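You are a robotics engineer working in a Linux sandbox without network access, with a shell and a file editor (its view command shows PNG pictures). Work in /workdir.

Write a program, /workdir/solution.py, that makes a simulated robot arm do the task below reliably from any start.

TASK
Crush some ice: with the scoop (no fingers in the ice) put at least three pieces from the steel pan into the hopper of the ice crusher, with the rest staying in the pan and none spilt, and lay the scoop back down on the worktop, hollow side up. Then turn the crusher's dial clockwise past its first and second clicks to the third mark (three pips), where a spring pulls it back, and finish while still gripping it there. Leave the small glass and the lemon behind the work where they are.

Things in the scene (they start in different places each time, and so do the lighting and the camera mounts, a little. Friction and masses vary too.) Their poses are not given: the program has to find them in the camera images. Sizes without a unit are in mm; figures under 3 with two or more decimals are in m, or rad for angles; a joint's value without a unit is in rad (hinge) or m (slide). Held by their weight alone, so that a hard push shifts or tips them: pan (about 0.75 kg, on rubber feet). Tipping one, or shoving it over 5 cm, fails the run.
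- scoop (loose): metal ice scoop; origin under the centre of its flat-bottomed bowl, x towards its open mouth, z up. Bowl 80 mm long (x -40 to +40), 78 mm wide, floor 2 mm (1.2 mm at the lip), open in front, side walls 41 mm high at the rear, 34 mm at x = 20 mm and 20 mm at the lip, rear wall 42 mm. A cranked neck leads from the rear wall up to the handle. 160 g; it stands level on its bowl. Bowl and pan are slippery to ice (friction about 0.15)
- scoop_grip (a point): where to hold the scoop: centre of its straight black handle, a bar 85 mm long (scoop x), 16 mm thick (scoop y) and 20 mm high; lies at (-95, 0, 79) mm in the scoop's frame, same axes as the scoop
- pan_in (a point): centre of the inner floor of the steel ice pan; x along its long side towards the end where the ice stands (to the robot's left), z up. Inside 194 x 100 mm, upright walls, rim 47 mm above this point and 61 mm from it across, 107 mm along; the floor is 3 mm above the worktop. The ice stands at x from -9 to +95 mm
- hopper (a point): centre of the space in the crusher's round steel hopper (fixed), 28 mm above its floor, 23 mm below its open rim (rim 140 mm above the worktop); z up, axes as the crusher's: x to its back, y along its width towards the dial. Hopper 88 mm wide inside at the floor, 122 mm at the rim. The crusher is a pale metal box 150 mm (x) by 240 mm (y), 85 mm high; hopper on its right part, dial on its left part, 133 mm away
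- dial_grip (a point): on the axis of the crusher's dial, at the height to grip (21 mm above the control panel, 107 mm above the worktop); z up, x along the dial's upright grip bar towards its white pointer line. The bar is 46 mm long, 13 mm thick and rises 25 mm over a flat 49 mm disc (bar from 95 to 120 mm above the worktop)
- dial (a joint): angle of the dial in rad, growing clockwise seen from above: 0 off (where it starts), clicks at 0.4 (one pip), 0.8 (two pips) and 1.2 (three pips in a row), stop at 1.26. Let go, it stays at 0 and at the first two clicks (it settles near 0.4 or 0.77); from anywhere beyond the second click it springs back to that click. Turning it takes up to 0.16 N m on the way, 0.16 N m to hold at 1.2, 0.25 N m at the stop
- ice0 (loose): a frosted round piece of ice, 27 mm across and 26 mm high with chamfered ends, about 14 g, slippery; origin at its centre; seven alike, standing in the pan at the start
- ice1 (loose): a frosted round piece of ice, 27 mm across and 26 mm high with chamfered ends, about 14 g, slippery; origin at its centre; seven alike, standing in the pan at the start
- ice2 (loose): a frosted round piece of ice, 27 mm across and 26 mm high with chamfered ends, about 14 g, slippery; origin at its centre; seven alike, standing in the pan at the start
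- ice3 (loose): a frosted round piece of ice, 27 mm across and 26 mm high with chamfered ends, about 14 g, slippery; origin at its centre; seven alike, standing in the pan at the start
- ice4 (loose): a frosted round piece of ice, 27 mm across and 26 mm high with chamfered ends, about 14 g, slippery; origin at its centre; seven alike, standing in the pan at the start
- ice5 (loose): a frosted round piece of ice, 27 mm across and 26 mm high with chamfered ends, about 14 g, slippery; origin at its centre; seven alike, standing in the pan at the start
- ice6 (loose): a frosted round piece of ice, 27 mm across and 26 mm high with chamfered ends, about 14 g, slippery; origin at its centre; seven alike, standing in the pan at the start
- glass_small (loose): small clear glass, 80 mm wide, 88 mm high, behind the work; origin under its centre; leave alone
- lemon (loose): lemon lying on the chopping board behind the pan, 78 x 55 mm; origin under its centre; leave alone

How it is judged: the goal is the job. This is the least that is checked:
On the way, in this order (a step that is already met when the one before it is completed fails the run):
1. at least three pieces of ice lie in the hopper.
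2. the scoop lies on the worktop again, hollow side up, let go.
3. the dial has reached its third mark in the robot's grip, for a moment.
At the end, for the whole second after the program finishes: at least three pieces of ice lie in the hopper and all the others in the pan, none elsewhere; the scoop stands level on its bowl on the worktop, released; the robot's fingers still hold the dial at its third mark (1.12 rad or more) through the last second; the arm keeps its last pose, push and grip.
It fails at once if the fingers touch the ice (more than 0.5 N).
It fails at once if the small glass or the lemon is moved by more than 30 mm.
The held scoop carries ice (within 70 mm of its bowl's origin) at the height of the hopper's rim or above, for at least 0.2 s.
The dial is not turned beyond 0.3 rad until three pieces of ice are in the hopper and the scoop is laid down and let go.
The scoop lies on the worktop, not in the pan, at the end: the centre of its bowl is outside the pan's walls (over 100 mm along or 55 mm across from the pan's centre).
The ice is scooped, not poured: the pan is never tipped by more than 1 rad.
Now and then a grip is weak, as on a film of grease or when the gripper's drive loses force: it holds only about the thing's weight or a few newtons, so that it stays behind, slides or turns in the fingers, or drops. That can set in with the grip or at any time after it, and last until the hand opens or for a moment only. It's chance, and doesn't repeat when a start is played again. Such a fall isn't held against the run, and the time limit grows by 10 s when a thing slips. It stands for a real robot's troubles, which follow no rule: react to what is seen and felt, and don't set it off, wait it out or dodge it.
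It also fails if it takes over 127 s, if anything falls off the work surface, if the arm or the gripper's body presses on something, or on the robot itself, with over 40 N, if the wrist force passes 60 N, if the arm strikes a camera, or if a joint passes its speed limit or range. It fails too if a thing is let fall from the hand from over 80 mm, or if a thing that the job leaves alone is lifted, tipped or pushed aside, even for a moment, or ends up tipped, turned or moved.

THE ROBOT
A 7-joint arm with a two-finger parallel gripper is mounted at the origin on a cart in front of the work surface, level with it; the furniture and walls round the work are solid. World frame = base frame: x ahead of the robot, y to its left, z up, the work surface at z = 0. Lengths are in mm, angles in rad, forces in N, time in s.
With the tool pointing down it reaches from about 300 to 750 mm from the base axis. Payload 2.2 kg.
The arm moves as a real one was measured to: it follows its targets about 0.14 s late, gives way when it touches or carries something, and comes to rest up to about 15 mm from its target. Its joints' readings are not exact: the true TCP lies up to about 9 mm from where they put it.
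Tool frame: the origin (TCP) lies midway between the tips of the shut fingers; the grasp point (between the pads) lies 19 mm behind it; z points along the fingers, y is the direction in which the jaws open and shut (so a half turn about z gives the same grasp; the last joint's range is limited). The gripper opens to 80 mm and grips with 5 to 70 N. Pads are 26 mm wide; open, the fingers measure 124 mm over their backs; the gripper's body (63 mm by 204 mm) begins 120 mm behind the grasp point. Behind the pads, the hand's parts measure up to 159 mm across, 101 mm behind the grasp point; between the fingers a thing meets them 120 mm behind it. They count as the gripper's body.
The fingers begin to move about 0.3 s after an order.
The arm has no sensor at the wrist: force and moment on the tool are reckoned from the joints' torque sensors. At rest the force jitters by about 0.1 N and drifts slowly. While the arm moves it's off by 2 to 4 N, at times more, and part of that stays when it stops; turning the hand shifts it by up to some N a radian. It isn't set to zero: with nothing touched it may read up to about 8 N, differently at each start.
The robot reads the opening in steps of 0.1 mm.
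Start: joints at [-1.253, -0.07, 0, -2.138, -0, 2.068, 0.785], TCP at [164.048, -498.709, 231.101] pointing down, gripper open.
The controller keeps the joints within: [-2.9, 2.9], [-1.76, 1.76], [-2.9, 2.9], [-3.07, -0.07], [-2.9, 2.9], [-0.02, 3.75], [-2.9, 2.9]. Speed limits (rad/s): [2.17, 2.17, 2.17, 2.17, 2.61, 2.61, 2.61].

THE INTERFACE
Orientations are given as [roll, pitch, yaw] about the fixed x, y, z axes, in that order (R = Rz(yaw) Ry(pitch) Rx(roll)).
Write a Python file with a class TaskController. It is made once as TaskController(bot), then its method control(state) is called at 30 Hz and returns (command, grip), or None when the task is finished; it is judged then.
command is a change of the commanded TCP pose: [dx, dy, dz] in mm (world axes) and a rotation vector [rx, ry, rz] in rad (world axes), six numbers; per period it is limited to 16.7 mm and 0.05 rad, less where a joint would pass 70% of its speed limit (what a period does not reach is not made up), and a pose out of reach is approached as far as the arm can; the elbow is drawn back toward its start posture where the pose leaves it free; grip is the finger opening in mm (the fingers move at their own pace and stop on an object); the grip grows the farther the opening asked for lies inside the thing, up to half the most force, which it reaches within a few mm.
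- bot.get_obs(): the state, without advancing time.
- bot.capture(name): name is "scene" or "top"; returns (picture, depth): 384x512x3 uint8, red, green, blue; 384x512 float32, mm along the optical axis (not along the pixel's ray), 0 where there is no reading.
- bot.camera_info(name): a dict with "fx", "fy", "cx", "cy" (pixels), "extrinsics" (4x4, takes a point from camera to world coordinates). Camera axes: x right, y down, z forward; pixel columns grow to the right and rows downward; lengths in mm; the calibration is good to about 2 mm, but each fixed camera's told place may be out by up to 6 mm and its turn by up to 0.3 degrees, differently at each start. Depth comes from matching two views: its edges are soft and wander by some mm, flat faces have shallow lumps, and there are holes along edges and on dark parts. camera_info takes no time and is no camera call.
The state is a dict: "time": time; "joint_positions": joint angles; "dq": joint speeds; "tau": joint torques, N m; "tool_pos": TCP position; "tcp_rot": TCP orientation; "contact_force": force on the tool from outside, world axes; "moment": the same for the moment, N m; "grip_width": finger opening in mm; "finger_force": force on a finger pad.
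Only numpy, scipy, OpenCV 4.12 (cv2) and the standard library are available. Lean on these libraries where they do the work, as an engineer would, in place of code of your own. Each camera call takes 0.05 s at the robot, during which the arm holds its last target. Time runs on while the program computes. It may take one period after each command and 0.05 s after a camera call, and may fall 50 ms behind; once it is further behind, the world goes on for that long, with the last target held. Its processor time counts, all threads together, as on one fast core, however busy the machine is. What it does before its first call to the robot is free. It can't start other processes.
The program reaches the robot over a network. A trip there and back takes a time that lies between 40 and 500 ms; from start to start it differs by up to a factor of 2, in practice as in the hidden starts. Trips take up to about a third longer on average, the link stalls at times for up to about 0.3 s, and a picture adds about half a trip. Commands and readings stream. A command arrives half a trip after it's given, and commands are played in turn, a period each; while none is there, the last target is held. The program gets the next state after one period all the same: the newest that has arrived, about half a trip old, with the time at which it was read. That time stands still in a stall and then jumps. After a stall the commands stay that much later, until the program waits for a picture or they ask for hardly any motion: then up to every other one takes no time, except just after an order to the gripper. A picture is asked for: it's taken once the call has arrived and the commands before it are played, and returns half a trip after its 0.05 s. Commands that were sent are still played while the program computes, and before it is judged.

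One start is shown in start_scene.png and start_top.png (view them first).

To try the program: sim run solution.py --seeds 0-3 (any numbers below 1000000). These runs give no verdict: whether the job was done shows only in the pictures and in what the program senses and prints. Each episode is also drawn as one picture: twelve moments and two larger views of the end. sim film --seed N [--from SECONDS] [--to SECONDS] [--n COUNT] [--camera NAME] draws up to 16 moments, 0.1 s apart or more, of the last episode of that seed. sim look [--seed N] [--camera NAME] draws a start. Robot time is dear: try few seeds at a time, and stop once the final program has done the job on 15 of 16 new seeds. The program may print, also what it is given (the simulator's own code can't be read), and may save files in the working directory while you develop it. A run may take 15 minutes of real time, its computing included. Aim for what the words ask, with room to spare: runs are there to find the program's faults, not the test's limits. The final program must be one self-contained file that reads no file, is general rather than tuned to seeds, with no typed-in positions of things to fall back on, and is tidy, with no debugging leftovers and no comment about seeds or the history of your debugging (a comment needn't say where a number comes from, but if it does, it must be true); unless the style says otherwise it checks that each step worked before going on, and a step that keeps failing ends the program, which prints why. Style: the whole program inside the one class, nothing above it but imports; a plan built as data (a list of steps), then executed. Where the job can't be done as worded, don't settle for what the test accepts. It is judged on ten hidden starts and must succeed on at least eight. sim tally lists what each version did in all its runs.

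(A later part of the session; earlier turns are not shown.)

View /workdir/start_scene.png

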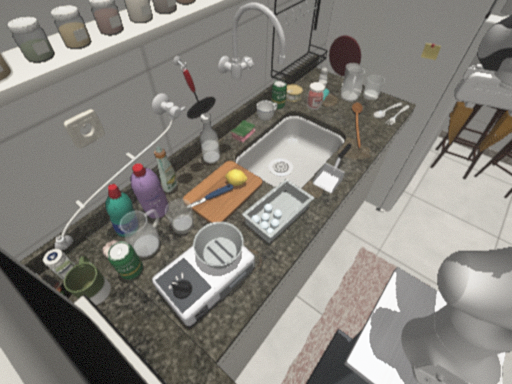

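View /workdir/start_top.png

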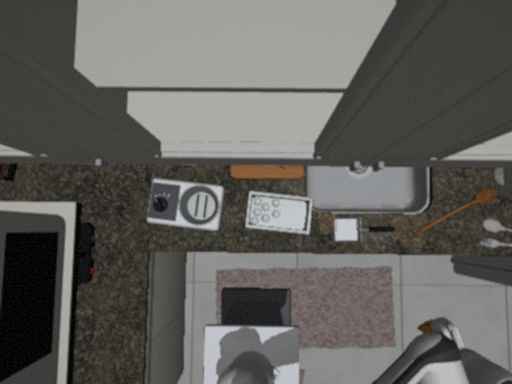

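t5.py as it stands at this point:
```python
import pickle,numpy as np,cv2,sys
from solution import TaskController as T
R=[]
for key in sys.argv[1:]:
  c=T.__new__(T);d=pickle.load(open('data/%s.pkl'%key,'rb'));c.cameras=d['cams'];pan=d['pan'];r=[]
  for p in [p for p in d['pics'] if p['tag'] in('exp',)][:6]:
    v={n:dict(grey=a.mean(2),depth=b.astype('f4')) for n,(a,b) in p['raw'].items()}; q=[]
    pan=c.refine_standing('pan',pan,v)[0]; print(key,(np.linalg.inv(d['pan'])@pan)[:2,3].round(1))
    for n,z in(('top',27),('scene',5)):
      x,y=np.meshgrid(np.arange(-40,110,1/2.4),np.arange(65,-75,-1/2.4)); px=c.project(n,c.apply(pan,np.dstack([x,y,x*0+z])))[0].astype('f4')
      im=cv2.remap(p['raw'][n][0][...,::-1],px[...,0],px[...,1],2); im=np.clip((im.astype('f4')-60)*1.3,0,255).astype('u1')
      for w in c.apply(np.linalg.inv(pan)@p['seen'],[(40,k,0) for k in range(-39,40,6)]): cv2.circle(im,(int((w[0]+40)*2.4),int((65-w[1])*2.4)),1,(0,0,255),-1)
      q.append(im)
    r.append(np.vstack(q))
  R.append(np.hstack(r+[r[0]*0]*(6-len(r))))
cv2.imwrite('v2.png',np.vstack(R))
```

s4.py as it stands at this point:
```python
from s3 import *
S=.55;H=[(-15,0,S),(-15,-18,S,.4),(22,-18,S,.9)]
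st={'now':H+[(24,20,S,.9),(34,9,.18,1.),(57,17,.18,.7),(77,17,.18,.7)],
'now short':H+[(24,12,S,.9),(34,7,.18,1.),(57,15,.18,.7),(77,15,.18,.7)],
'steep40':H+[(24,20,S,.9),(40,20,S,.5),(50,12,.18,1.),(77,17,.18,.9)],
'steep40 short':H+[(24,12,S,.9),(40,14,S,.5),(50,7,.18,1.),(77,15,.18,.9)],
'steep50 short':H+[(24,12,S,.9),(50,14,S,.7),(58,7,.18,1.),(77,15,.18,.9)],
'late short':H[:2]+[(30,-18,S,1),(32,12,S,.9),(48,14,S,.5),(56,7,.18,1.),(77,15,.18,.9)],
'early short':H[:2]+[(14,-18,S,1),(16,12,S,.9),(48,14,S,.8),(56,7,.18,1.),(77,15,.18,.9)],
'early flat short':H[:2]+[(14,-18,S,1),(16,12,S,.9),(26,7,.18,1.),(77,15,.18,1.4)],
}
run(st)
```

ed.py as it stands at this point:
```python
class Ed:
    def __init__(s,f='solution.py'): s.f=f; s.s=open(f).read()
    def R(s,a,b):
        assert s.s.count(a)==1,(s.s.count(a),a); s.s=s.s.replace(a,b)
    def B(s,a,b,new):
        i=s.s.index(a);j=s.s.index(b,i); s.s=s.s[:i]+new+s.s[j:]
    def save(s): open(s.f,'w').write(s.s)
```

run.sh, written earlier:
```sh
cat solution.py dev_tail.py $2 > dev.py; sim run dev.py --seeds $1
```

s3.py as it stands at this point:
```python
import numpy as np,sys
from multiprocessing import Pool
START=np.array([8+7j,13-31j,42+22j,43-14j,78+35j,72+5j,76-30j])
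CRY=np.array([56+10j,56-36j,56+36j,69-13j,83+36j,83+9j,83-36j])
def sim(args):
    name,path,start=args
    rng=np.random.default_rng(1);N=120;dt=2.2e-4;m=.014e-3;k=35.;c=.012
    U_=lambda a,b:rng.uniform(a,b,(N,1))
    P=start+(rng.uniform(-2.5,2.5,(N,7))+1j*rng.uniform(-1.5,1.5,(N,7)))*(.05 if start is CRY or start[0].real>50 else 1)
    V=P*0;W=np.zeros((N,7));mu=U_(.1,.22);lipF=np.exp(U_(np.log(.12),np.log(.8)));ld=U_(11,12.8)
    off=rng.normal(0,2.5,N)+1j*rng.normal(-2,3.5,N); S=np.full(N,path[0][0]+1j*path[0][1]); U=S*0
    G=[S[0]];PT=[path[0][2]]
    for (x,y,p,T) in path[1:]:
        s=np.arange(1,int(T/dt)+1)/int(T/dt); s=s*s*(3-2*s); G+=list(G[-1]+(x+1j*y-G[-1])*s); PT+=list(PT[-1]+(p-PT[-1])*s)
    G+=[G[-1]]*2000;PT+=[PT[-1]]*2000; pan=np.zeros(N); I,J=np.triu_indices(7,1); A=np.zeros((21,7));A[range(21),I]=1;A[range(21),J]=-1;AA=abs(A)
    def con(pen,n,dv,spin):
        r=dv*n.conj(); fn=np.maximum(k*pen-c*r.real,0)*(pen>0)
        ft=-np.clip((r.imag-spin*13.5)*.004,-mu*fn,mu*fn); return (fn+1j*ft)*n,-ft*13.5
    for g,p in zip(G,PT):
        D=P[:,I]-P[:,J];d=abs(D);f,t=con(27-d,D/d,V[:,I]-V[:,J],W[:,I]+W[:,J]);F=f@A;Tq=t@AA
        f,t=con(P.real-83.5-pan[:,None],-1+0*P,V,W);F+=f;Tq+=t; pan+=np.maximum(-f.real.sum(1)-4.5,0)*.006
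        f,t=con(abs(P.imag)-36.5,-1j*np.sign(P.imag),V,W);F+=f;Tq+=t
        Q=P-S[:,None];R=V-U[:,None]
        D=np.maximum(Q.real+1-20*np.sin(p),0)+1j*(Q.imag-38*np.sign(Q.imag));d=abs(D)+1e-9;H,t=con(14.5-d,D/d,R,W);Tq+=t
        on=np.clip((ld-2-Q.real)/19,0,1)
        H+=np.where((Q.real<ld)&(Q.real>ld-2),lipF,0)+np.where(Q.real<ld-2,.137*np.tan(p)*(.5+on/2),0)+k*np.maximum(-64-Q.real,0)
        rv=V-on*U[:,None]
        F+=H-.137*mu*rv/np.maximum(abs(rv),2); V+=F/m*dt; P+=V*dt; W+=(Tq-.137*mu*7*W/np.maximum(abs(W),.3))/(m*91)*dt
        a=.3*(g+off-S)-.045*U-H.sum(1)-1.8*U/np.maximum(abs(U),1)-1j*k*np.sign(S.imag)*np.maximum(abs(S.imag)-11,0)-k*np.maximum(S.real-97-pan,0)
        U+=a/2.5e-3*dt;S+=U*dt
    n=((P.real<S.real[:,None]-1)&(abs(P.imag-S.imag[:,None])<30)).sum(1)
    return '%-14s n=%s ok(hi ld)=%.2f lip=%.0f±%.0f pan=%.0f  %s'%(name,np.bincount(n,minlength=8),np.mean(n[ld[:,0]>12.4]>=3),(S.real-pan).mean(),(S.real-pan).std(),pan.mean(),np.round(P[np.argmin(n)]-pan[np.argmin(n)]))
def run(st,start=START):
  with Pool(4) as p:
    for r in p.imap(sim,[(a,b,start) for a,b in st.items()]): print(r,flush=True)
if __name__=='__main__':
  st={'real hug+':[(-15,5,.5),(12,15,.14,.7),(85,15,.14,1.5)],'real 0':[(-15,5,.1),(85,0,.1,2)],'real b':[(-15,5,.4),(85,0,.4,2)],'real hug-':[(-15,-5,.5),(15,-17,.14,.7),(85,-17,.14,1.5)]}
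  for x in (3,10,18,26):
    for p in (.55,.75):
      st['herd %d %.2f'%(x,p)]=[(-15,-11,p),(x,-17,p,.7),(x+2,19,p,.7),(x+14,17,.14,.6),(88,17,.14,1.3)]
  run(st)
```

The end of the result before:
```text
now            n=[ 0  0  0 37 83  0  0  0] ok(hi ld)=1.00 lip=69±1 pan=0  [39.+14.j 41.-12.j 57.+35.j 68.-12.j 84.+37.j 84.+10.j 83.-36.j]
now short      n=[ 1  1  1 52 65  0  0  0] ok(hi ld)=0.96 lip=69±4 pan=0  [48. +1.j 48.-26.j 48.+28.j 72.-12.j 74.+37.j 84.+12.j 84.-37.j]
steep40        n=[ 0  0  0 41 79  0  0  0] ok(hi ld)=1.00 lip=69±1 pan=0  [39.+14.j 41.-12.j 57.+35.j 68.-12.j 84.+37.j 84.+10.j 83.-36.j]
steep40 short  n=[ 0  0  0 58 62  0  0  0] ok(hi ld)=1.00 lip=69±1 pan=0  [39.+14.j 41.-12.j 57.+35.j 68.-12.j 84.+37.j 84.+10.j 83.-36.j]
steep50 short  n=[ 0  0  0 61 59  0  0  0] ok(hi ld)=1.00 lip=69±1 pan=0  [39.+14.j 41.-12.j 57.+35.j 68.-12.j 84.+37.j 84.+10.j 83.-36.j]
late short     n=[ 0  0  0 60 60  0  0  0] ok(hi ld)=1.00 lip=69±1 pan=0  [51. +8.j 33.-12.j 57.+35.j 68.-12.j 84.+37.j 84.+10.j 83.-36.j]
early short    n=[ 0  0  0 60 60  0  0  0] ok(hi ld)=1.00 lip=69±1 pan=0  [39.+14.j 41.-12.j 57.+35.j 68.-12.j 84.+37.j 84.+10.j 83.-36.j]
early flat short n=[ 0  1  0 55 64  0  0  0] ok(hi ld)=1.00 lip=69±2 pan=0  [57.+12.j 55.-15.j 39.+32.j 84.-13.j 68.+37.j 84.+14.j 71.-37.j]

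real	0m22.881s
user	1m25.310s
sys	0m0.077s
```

```bash
cd /workdir; python3 an.py 505809 20 35; cat > x2.py <<'E'

Dev=TaskController
class TaskController(Dev):
    def lip_in_pan(s):
        r=super().lip_in_pan()
        if s.tag in('fill scoop',) and r[0]>30:
            s.look(); s.pics[-1].update(seen=s.hand()@s.in_hand,tag='exp')
        return r
    def pour(s):
        s.plan[6:]=[]; yield from s.pause(.1)
E
sh run.sh 12-13 x2.py | grep -E "seed ..:|peaks|lip|rror|failed|key|track";  python3 t5.py r484818 r503987
```

View /workdir/v.png

View /workdir/v2.png

```text
seed 12: ran (41.43 s, 1.07 s of it while the program computed)
  peaks (forces smoothed over 0.04 s; joint_speed as a share of its limit): {'wrist_N': 4.57, 'joint_speed': 0.45}
       track 13.2 [-1.9  3.8 -1.3] pitch -0.000 agree [1.45 1.62] 
       lip 13.2 [-132.1   25.2   76.3]
       track 16.2 [-1.1  1.3 -0.5] pitch 0.004 agree [1.66 1.7 ] 
       lip 20.6 [-17.    1.9  16.4]
       lip 20.6 [-17.    1.9  16.4]
       lip 26.1 [52.2 10.9 -2.5]
       lip 28.4 [65.5 10.1 -0.9]
       lip 30.9 [69.9 10.3 -1. ]
       track 37.2 [-9.  -3.  -8.3] pitch 0.061 agree [0.5  0.99] 
       track 39.7 [-0.4  3.1 -0.5] pitch 0.021 agree [0.79 0.84] 
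    key 484818
seed 13: ran (67.04 s, 1.68 s of it while the program computed)
  peaks (forces smoothed over 0.04 s; joint_speed as a share of its limit): {'wrist_N': 7.78, 'joint_speed': 0.45}
       track 13.8 [ -8.3  -0.8 -10.7] pitch 0.091 agree [0.44 1.7 ] 
    13.8 s: 'pick up scoop' failed: the scoop turned by 0.09 rad as it was lifted
       track 15.4 [0.2 0.1 0.5] pitch -0.005 agree [1.7  1.75] 
       lip 15.4 [-205.7  -21.8   61.8]
    25.1 s: 'pick up scoop' failed: the fingers lost their force
       track 26.5 [-20.7  -2.9 -25.5] pitch 0.235 agree [-1.83  1.43] 
       lip 26.5 [-225.   -15.2   -5.6]
       track 38.8 [-0.6 -1.1 -1.1] pitch 0.005 agree [1.72 1.74] 
       lip 38.8 [-199.5    6.8   71.7]
       track 42.2 [-1.8  4.7  0.3] pitch 0.012 agree [1.71 1.64] 
       lip 46.6 [-17.3   1.7  16.8]
       lip 46.6 [-17.3   1.7  16.8]
       lip 51.9 [48.5 10.9 -2. ]
       lip 54.3 [61.4 10.8  0.4]
       lip 56.5 [69.9 11.7  1. ]
       track 62.7 [-6.6 -1.1 -5.4] pitch 0.058 agree [0.64 1.12] 
       track 65.2 [-0.5 -0.4  0.1] pitch 0.013 agree [1.14 1.17] 
    key 503987
r484818 [-0.1 -0.3]
r484818 [-0.2 -0.2]
r484818 [-0.2 -0.3]
r503987 [-0.2 -2.1]
r503987 [-0.  -2.1]
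r503987 [-0.3 -2.3]
```

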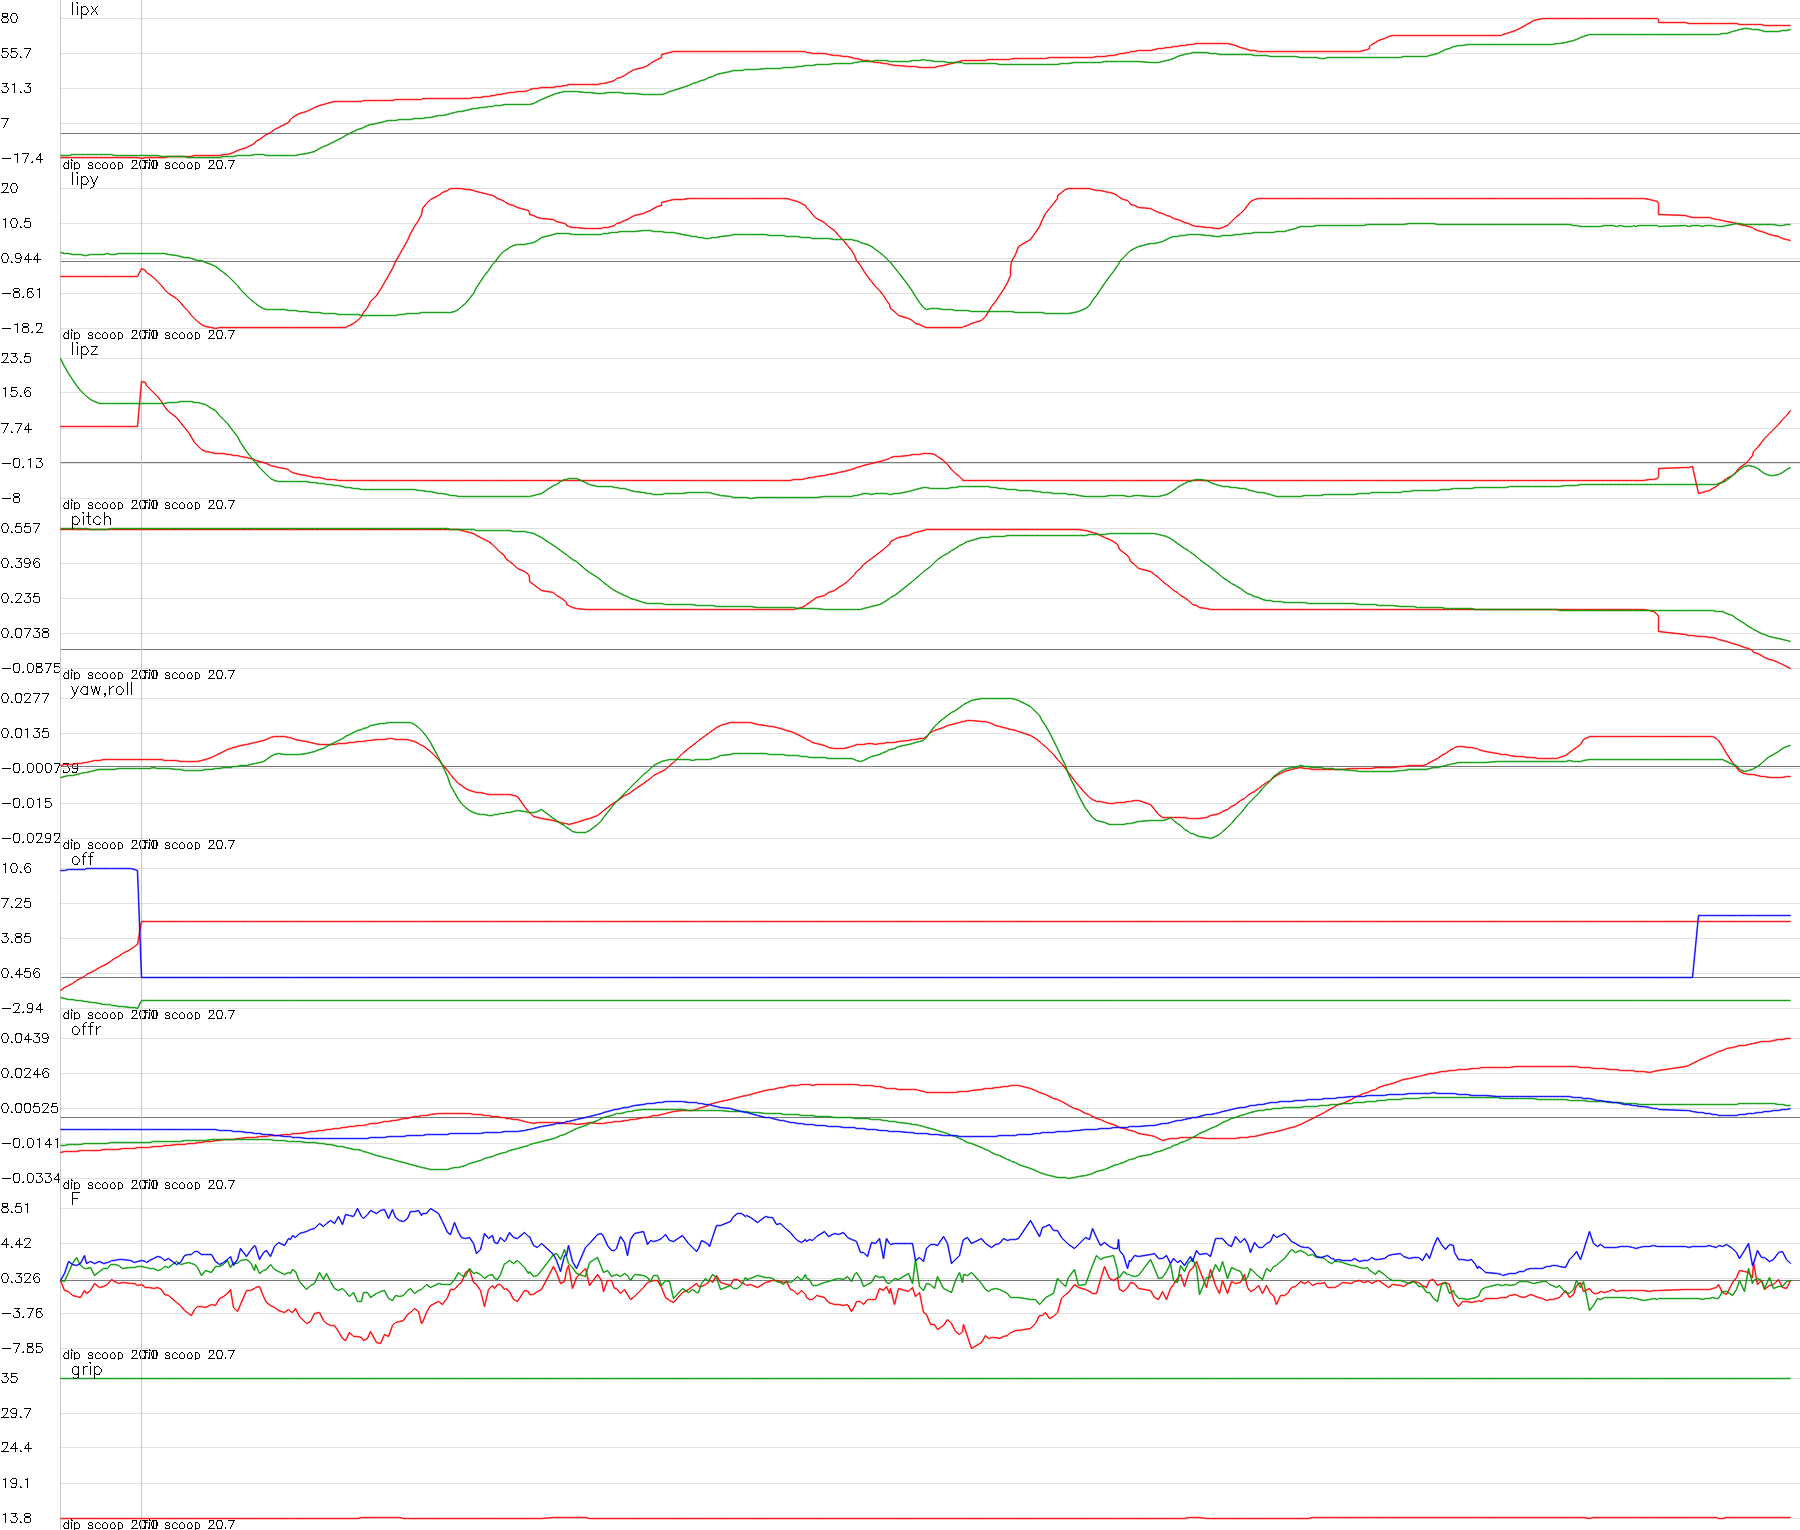

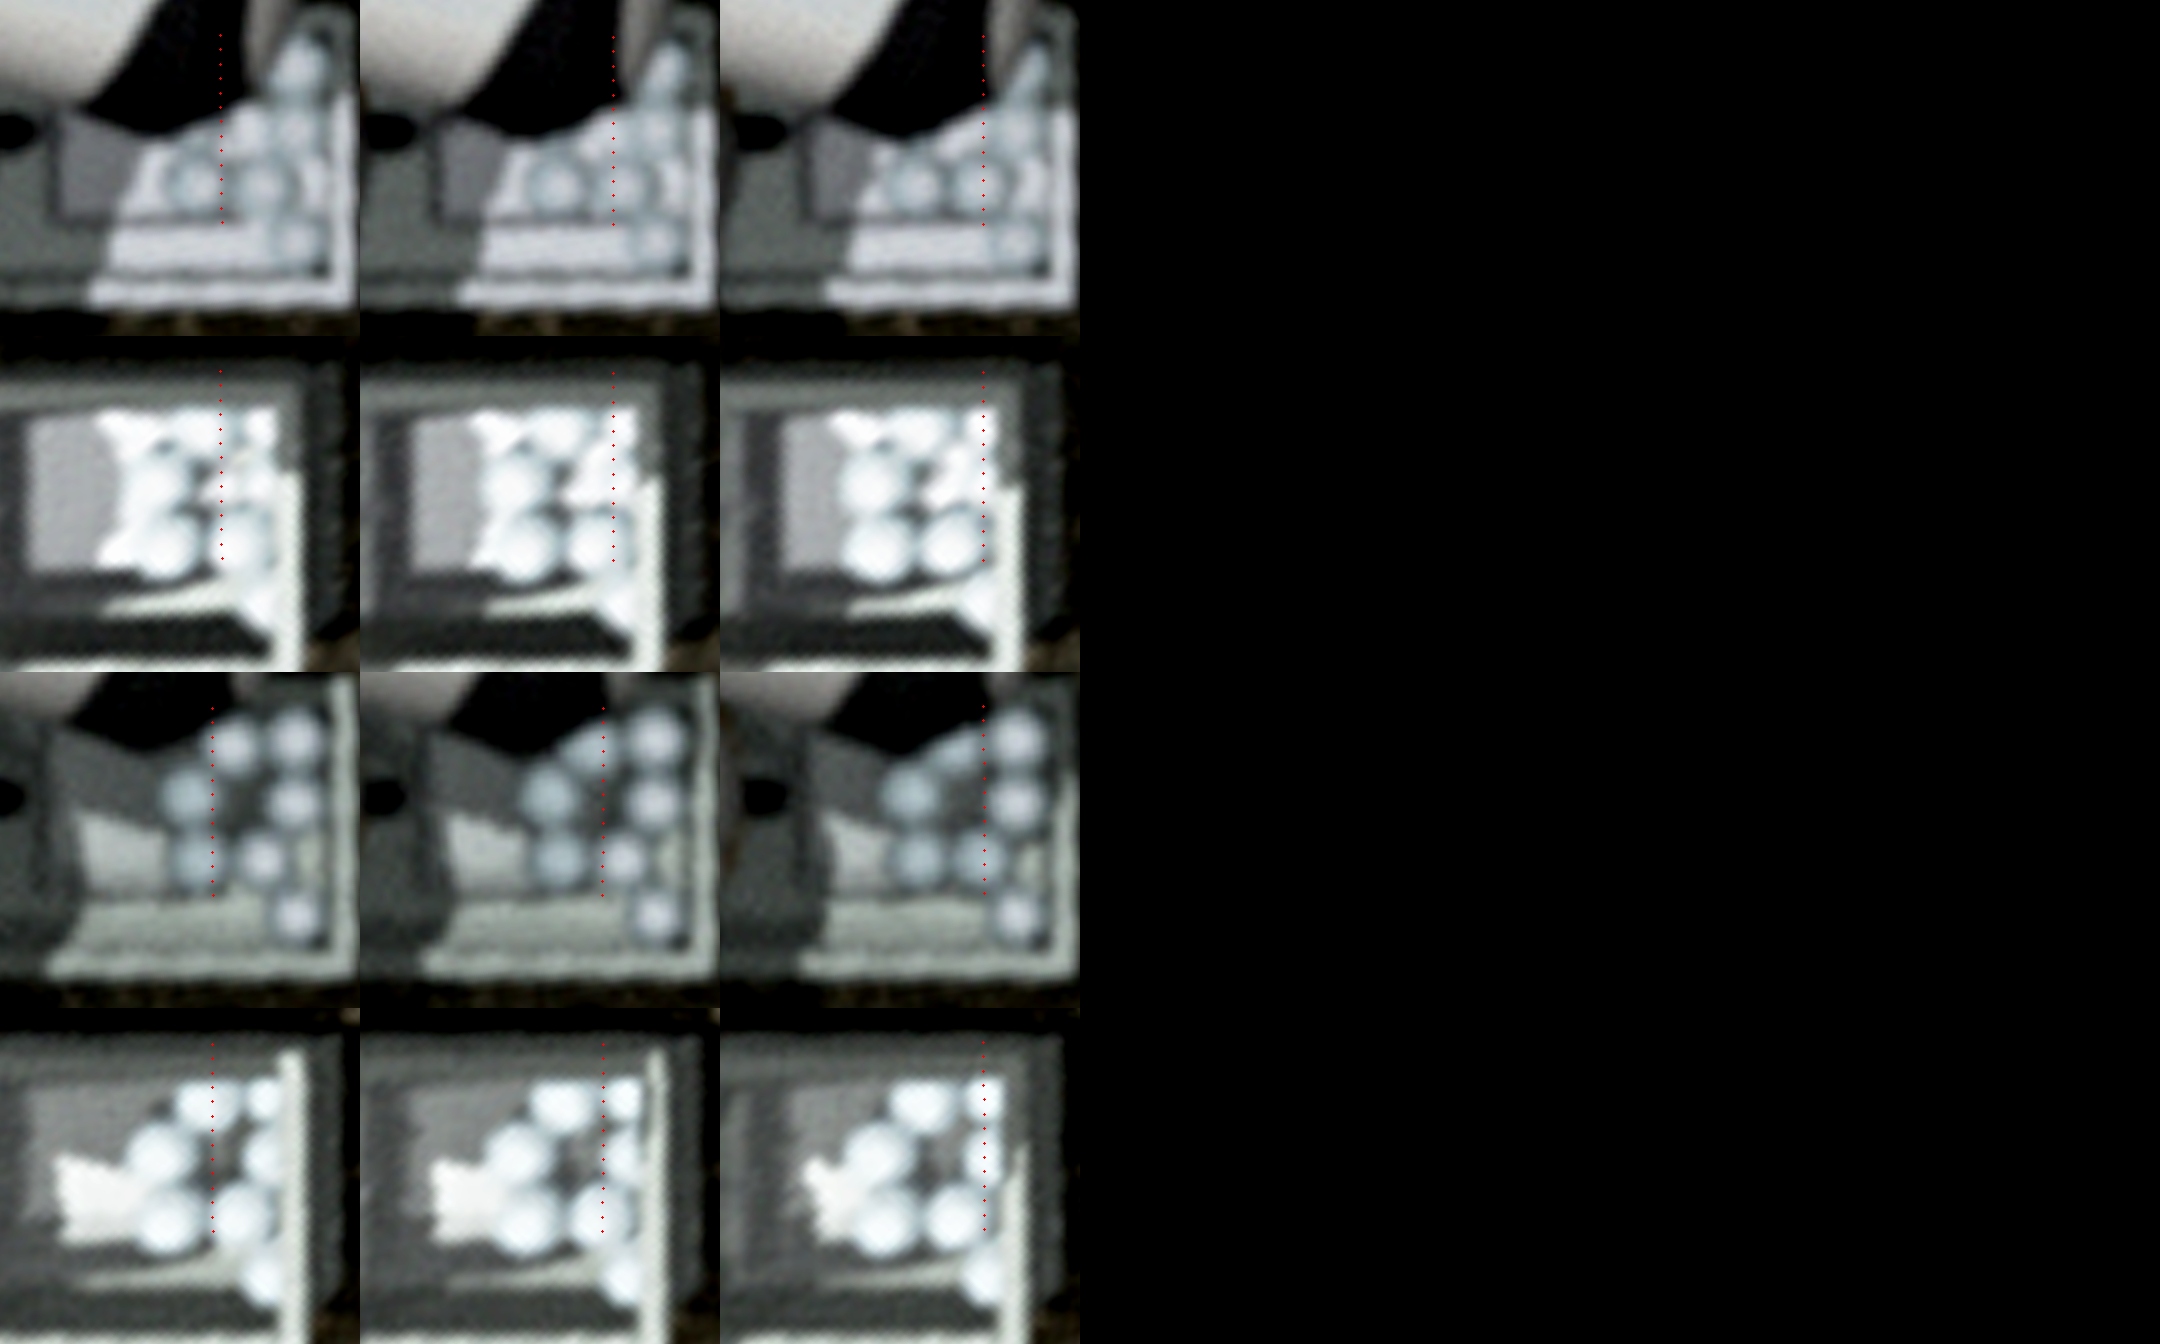

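```bash
cd /workdir; sed -i 's/1j\*rng.normal(-2,3.5,N)/1j*rng.normal(0,3,N)/; s/mu=U_(.1,.22)/mu=U_(.13,.28)/' s3.py; cat > s4.py <<'E'
from s3 import *
import s3
S=.55
def att(x,s,x0=None):
    return [(x-5,-18*s,S,.8),(x,-18*s,S,.4),(x+2,20*s,S,.9),(x+2,20*s,S,.2),(x+10,14*s,.18,.8),(x+20,17*s,.18,.5)]
def fin(s): return [(78,17*s,.18,.6)]
HEX=np.array([60.5+23j,60.5-4j,63-35j,83+36j,83+9j,83-18j,-300+0j])
for name,start,x in(('CRY',CRY,47),('HEX',HEX,53),('HEXm',HEX.conj(),53)):
  print(name); I=[(25,0,.18),(x-5,10,.18,.5)]
  run({'L':I+att(x,1)+fin(1),'R':I+att(x,-1)+fin(-1),'LL':I+att(x,1)+att(x,1)+fin(1),'LR':I+att(x,1)+att(x,-1)+fin(-1)},start)
E
sed -i "s/n=((P.real<S.real\[:,None\]-1)/n=((P.real>-100)\&(P.real<S.real[:,None]-1)/; s/+k\*np.maximum(-64-Q.real,0)/+k*np.maximum(-64-Q.real,0)*(Q.real>-100)/; s/np.where(Q.real<ld-2,/np.where((Q.real<ld-2)\&(Q.real>-100),/" s3.py; time OMP_NUM_THREADS=1 python3 s4.py | cut -c1-90
```

```text
CRY
L              n=[  0   0   0  16 104   0   0   0] ok(hi ld)=1.00 lip=70±1 pan=0  [39.+14.
R              n=[ 0  1  0 50 69  0  0  0] ok(hi ld)=1.00 lip=70±2 pan=0  [37. +6.j 60.-35
LL             n=[  0   0   0  17 103   0   0   0] ok(hi ld)=1.00 lip=70±1 pan=0  [39.+14.
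LR             n=[ 0  0  0 47 73  0  0  0] ok(hi ld)=1.00 lip=70±1 pan=0  [41.-10.j 52.-35
HEX
L              n=[  0   0  17 103   0   0   0   0] ok(hi ld)=0.96 lip=70±1 pan=1  [  69.+1
 -255.+11.j]
R              n=[ 0  0 44 76  0  0  0  0] ok(hi ld)=0.61 lip=70±1 pan=1  [  57.+12.j   53
 -255.-11.j]
LL             n=[ 0  0 22 98  0  0  0  0] ok(hi ld)=0.91 lip=70±1 pan=1  [  69.+13.j   43
 -255.+11.j]
LR             n=[ 0  0 48 72  0  0  0  0] ok(hi ld)=0.70 lip=70±1 pan=1  [  57.+12.j   53
 -255.-11.j]
HEXm
L              n=[ 0  0 50 70  0  0  0  0] ok(hi ld)=0.61 lip=70±1 pan=1  [  57.-12.j   53
 -255.+12.j]
R              n=[  0   0   9 111   0   0   0   0] ok(hi ld)=0.91 lip=70±1 pan=0  [  60.-2
 -258.-11.j]
LL             n=[ 0  0 58 62  0  0  0  0] ok(hi ld)=0.57 lip=70±1 pan=1  [  57.-12.j   53
 -255.+11.j]
LR             n=[ 0  0 39 81  0  0  0  0] ok(hi ld)=0.74 lip=70±1 pan=1  [  69.-13.j   30
 -255.-11.j]

real	1m6.315s
user	3m25.436s
sys	0m0.236s
```

```bash
cd /workdir; python3 - <<'E'
from ed import Ed
e=Ed()
e.R("            self.forward_offset = np.zeros(2)\n","")
e.R("        self.forward_offset = self.offset[:2].copy()\n","")
e.B("    def fill_scoop","    def pour",'''    def fill_scoop(self):
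        """Gather the ice, push the lip under it along the left wall and lift it out mouth up."""
        self.set_offset([0, 0, 0])
        reached = self.lip_in_pan()[0]
        regripped = self.pitch_of(self.goal @ self.in_hand) < 0.2    # may still hold ice: first try without tipping it
        for attempt in range(3):
            if attempt or not regripped:
                reached = yield from self.gather_ice(reached)
            reached = yield from self.push_under_ice(reached)
            if reached > 60:
                break
        yield from self.slide_lip(reached + 7, 16, -4, 0.08, speed=12)
        self.set_offset([0, 0, self.SAG])
        yield from self.slide_lip(reached + 7, 5, 22, -0.17, speed=22)
        yield from self.slide_lip(58, -3, 75, self.CARRY, speed=55)
        yield from self.settle(12)
        views = self.look()
        deepest = self.in_pan_frame(reached, 0, 0, 0)
        self.pan = self.refine_standing("pan", self.pan, views)[0]
        yield from self.check_scoop(views)
        self.require((np.linalg.inv(self.pan) @ deepest)[0, 3] > 56, "the scoop did not get under the ice")

    def slide_lip(self, x, y, z, pitch, speed=35):
        """A move in the pan. The arm is soft: asking for a few mm beyond the floor or a wall keeps the scoop on it."""
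        yield from self.move_lip(self.in_pan_frame(x, y, z, pitch), speed, 0.3, self.TURN_ONLY)

    def gather_ice(self, start):
        """Sweep the ice away from the right wall, where it would block the scoop's side and shove the pan.

        Held steeply, the scoop's sides reach ahead of its lip, around the nearest pieces. Returns the lip's x.
        """
        x = max(start + 6, 26)
        yield from self.slide_lip(max(start, -12), -15, 2, self.STEEP)
        yield from self.slide_lip(x, -15, -4, self.STEEP)
        yield from self.slide_lip(x + 1, 23, -4, self.STEEP, speed=38)
        yield from self.pause(0.3, self.TURN_ONLY)
        return x

    def push_under_ice(self, start):
        """Push along the left wall in short stages, which keeps a jam from moving the pan. Returns the lip's x."""
        yield from self.slide_lip(max(start + 10, 36), 14, -4, 0.18)
        yield from self.pause(0.6, self.TURN_ONLY)
        unloaded = self.state["contact_force"]
        for goal in (61, 72, 81):
            yield from self.slide_lip(goal, 21, -4, 0.18, speed=30)
            yield from self.pause(self.LAG, self.TURN_ONLY)
            reached = self.lip_in_pan()[0]
            resistance = (unloaded - self.state["contact_force"]) @ self.pan[:3, 0]
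            if goal - reached > (13 if resistance > 3 else 18):
                break
        return reached

''')
e.save()
t=Ed('dev_tail.py')
t.R("print('   lip %.1f'%s.state['time'],r.round(1))","print('   lip %.1f'%s.state['time'],r.round(1),'F %.1f'%(s.state['contact_force']@s.pan[:3,0]))")
t.R("    def lip_in_pan","""    def pause(s,T,*a):
        yield from super().pause(T,*a)
        if T==.6: print('   ref F %.1f'%(s.state['contact_force']@s.pan[:3,0]))
    def lip_in_pan""")
t.save()
E
cat > x2.py <<'E'

Dev=TaskController
class TaskController(Dev):
    n=0
    def gather_ice(s,x):
        s.n+=1; print('   gather',s.n)
        if s.n>1:
            r=yield from super().gather_ice(x); return r
        yield from s.slide_lip(-10,0,-3,.5); yield from s.slide_lip(36,-8,-4,.18); return 26
    def push_under_ice(s,x):
        r=yield from super().push_under_ice(x)
        s.look(); s.pics[-1].update(seen=s.hand()@s.in_hand,tag='exp'); return r
    def pour(s):
        s.look(); s.pics[-1].update(seen=s.hand()@s.in_hand,tag='exp')
        s.plan[6:]=[]; yield from s.pause(.1)
E
sh run.sh 12-14 x2.py | grep -E "seed ..:|peaks|lip|rror|failed|key|gather|ref|stand";  python3 t5.py r484818 r503987 r479974
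```

View /workdir/v2.png

```text
seed 12: stopped at 127.01 s: out of time (127.01 s, 1.45 s of it while the program computed)
  peaks (forces smoothed over 0.04 s; joint_speed as a share of its limit): {'wrist_N': 11.28, 'joint_speed': 0.46}
       lip 13.2 [-131.5   25.6   77.9] F 3.5
       stand pan [-0.1 -0. ] 0.00 290
       lip 20.8 [-16.8   2.   15.9] F 3.7
       lip 20.8 [-16.8   2.   15.9] F 3.7
       gather 1
       ref F 2.9
       lip 25.7 [43.  10.9 -2.2] F -3.7
       gather 2
       ref F -1.7
       lip 32.3 [46.8  8.7  3.2] F -4.0
       lip 33.4 [53.6 13.5  4. ] F -4.3
       gather 3
       ref F -2.4
       lip 40.7 [52.6 12.   3.6] F -0.8
       lip 41.9 [53.4 12.6  3.9] F -3.4
       stand pan [5.5 1.9] -0.00 289
    51.3 s: 'fill scoop' failed: the scoop did not get under the ice
       lip 51.3 [51.8 -8.5 75.8] F 2.3
       stand pan [-0.1  0.1] 0.00 292
       lip 58.7 [-16.7   1.4  15.7] F 2.2
       lip 58.7 [-16.7   1.4  15.7] F 2.2
       gather 4
       ref F 1.4
       lip 65.2 [42.8  9.9 -1.9] F -2.8
       gather 5
       ref F -0.4
       lip 72.4 [45.7  9.6  1.6] F -1.0
       lip 73.5 [53.1 13.1  2.5] F -4.9
       gather 6
       ref F -3.3
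       lip 80.7 [53.7 12.4  1.6] F 1.0
       lip 82.0 [54.7 12.7  1.8] F -3.6
       lip 83.1 [61.2 13.   2. ] F -4.4
       stand pan [15.   2.6] 0.02 300
    90.3 s: 'fill scoop' failed: the scoop did not get under the ice
       lip 90.3 [42.7 -5.  76.9] F 2.1
       stand pan [-0.1 -0.1] 0.00 296
       lip 97.8 [-16.8   0.7  15.7] F 1.5
       lip 97.8 [-16.8   0.7  15.7] F 1.5
       gather 7
       ref F 3.3
       lip 104.2 [42.7 10.4 -0.1] F -2.9
       gather 8
       ref F -1.4
       lip 111.3 [45.3  9.5  2.9] F -3.0
       lip 112.5 [46.8 10.3  3.7] F -5.3
       gather 9
       ref F -2.6
       lip 119.7 [49.4 10.2  2.7] F 0.4
       lip 121.0 [50.8 10.4  3.3] F -3.9
seed 13: ran (78.84 s, 1.68 s of it while the program computed)
  peaks (forces smoothed over 0.04 s; joint_speed as a share of its limit): {'wrist_N': 8.9, 'joint_speed': 0.45}
       lip 13.5 [-199.4  -19.9   72.6] F 0.9
       stand pan [ 0.1 -0.1] 0.00 287
       lip 21.4 [-18.1   3.1  16.6] F 3.6
       lip 21.4 [-18.1   3.1  16.6] F 3.6
       gather 1
       ref F 0.9
       lip 26.4 [42.7  9.8 -1.3] F -3.5
       gather 2
       ref F -3.2
       lip 33.5 [46.4  9.2  3.5] F -3.1
       lip 34.8 [57.2 15.3  4.1] F -4.9
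       lip 35.9 [65.8 16.4  4.4] F -3.7
       stand pan [21.4  5.3] 0.00 282
    44.6 s: 'fill scoop' failed: the scoop did not get under the ice
       lip 44.6 [ 36.6 -11.6  76. ] F -2.3
       stand pan [-0.1  0.1] 0.00 285
       lip 51.5 [-17.5   0.5  15.7] F 3.1
       lip 51.5 [-17.5   0.5  15.7] F 3.1
       gather 3
       ref F 2.1
       lip 58.0 [42.6 10.4 -1.9] F -6.3
       gather 4
       ref F 0.5
       lip 65.2 [55.7 10.8 -2.4] F 0.9
       lip 66.3 [67.9 13.4 -0.7] F 1.1
       lip 67.5 [75.8 14.  -0. ] F 0.8
       stand pan [5.5 3.8] -0.00 305
    key 503987
seed 14: ran (87.38 s, 1.95 s of it while the program computed)
  peaks (forces smoothed over 0.04 s; joint_speed as a share of its limit): {'wrist_N': 10.47, 'joint_speed': 0.44}
       lip 13.8 [-182.1   57.2   74.6] F 3.9
       stand pan [-0.2  0.1] 0.00 257
       lip 22.2 [-16.2   1.   16.5] F 1.4
       lip 22.2 [-16.2   1.   16.5] F 1.4
       gather 1
       ref F 1.9
       lip 27.3 [43.2 10.3 -2. ] F -3.3
       gather 2
       ref F 1.3
       lip 34.3 [53.8 14.3 -1.2] F 0.1
       lip 35.5 [56.2 14.3 -0.1] F -3.9
       gather 3
       ref F 1.2
       lip 42.4 [60.8 15.6 -0.9] F 2.7
       lip 43.6 [67.4 14.7 -0.4] F -0.8
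       lip 44.8 [68.4 14.6 -0.4] F -2.9
       stand pan [14.8  4.9] -0.01 251
    51.2 s: 'fill scoop' failed: the scoop did not get under the ice
       lip 51.2 [41.6 -7.3 71.1] F 1.1
       stand pan [-0.  0.] 0.00 256
       lip 58.4 [-16.4   1.3  16.2] F 1.1
       lip 58.4 [-16.4   1.3  16.2] F 1.1
       gather 4
       ref F 2.8
       lip 65.0 [50.6 11.1 -0.9] F -0.4
       lip 66.2 [53.  10.9  0.4] F -6.0
       gather 5
       ref F -1.6
       lip 73.1 [55.1 11.5  3.2] F -0.0
       lip 74.3 [56.2 11.7  3.6] F -4.4
       lip 75.5 [64.3 13.5  3.7] F -5.2
       stand pan [8.  2.5] 0.01 280
    key 479974
r484818 [-0.1 -0.3]
r484818 [-0.2 -0.2]
r484818 [-0.2 -0.3]
r503987 [-26.9  -9.2]
r503987 [-8.1 -4.5]
r503987 [-3.4 -2. ]
r503987 [-0.1 -0. ]
r503987 [0.1 0.1]
r479974 [-22.8  -7.3]
r479974 [-20.8  -2.6]
r479974 [-7.7 -2.3]
r479974 [-7.8 -0.6]
r479974 [-0.   0.2]
r479974 [-0.   0.1]
```

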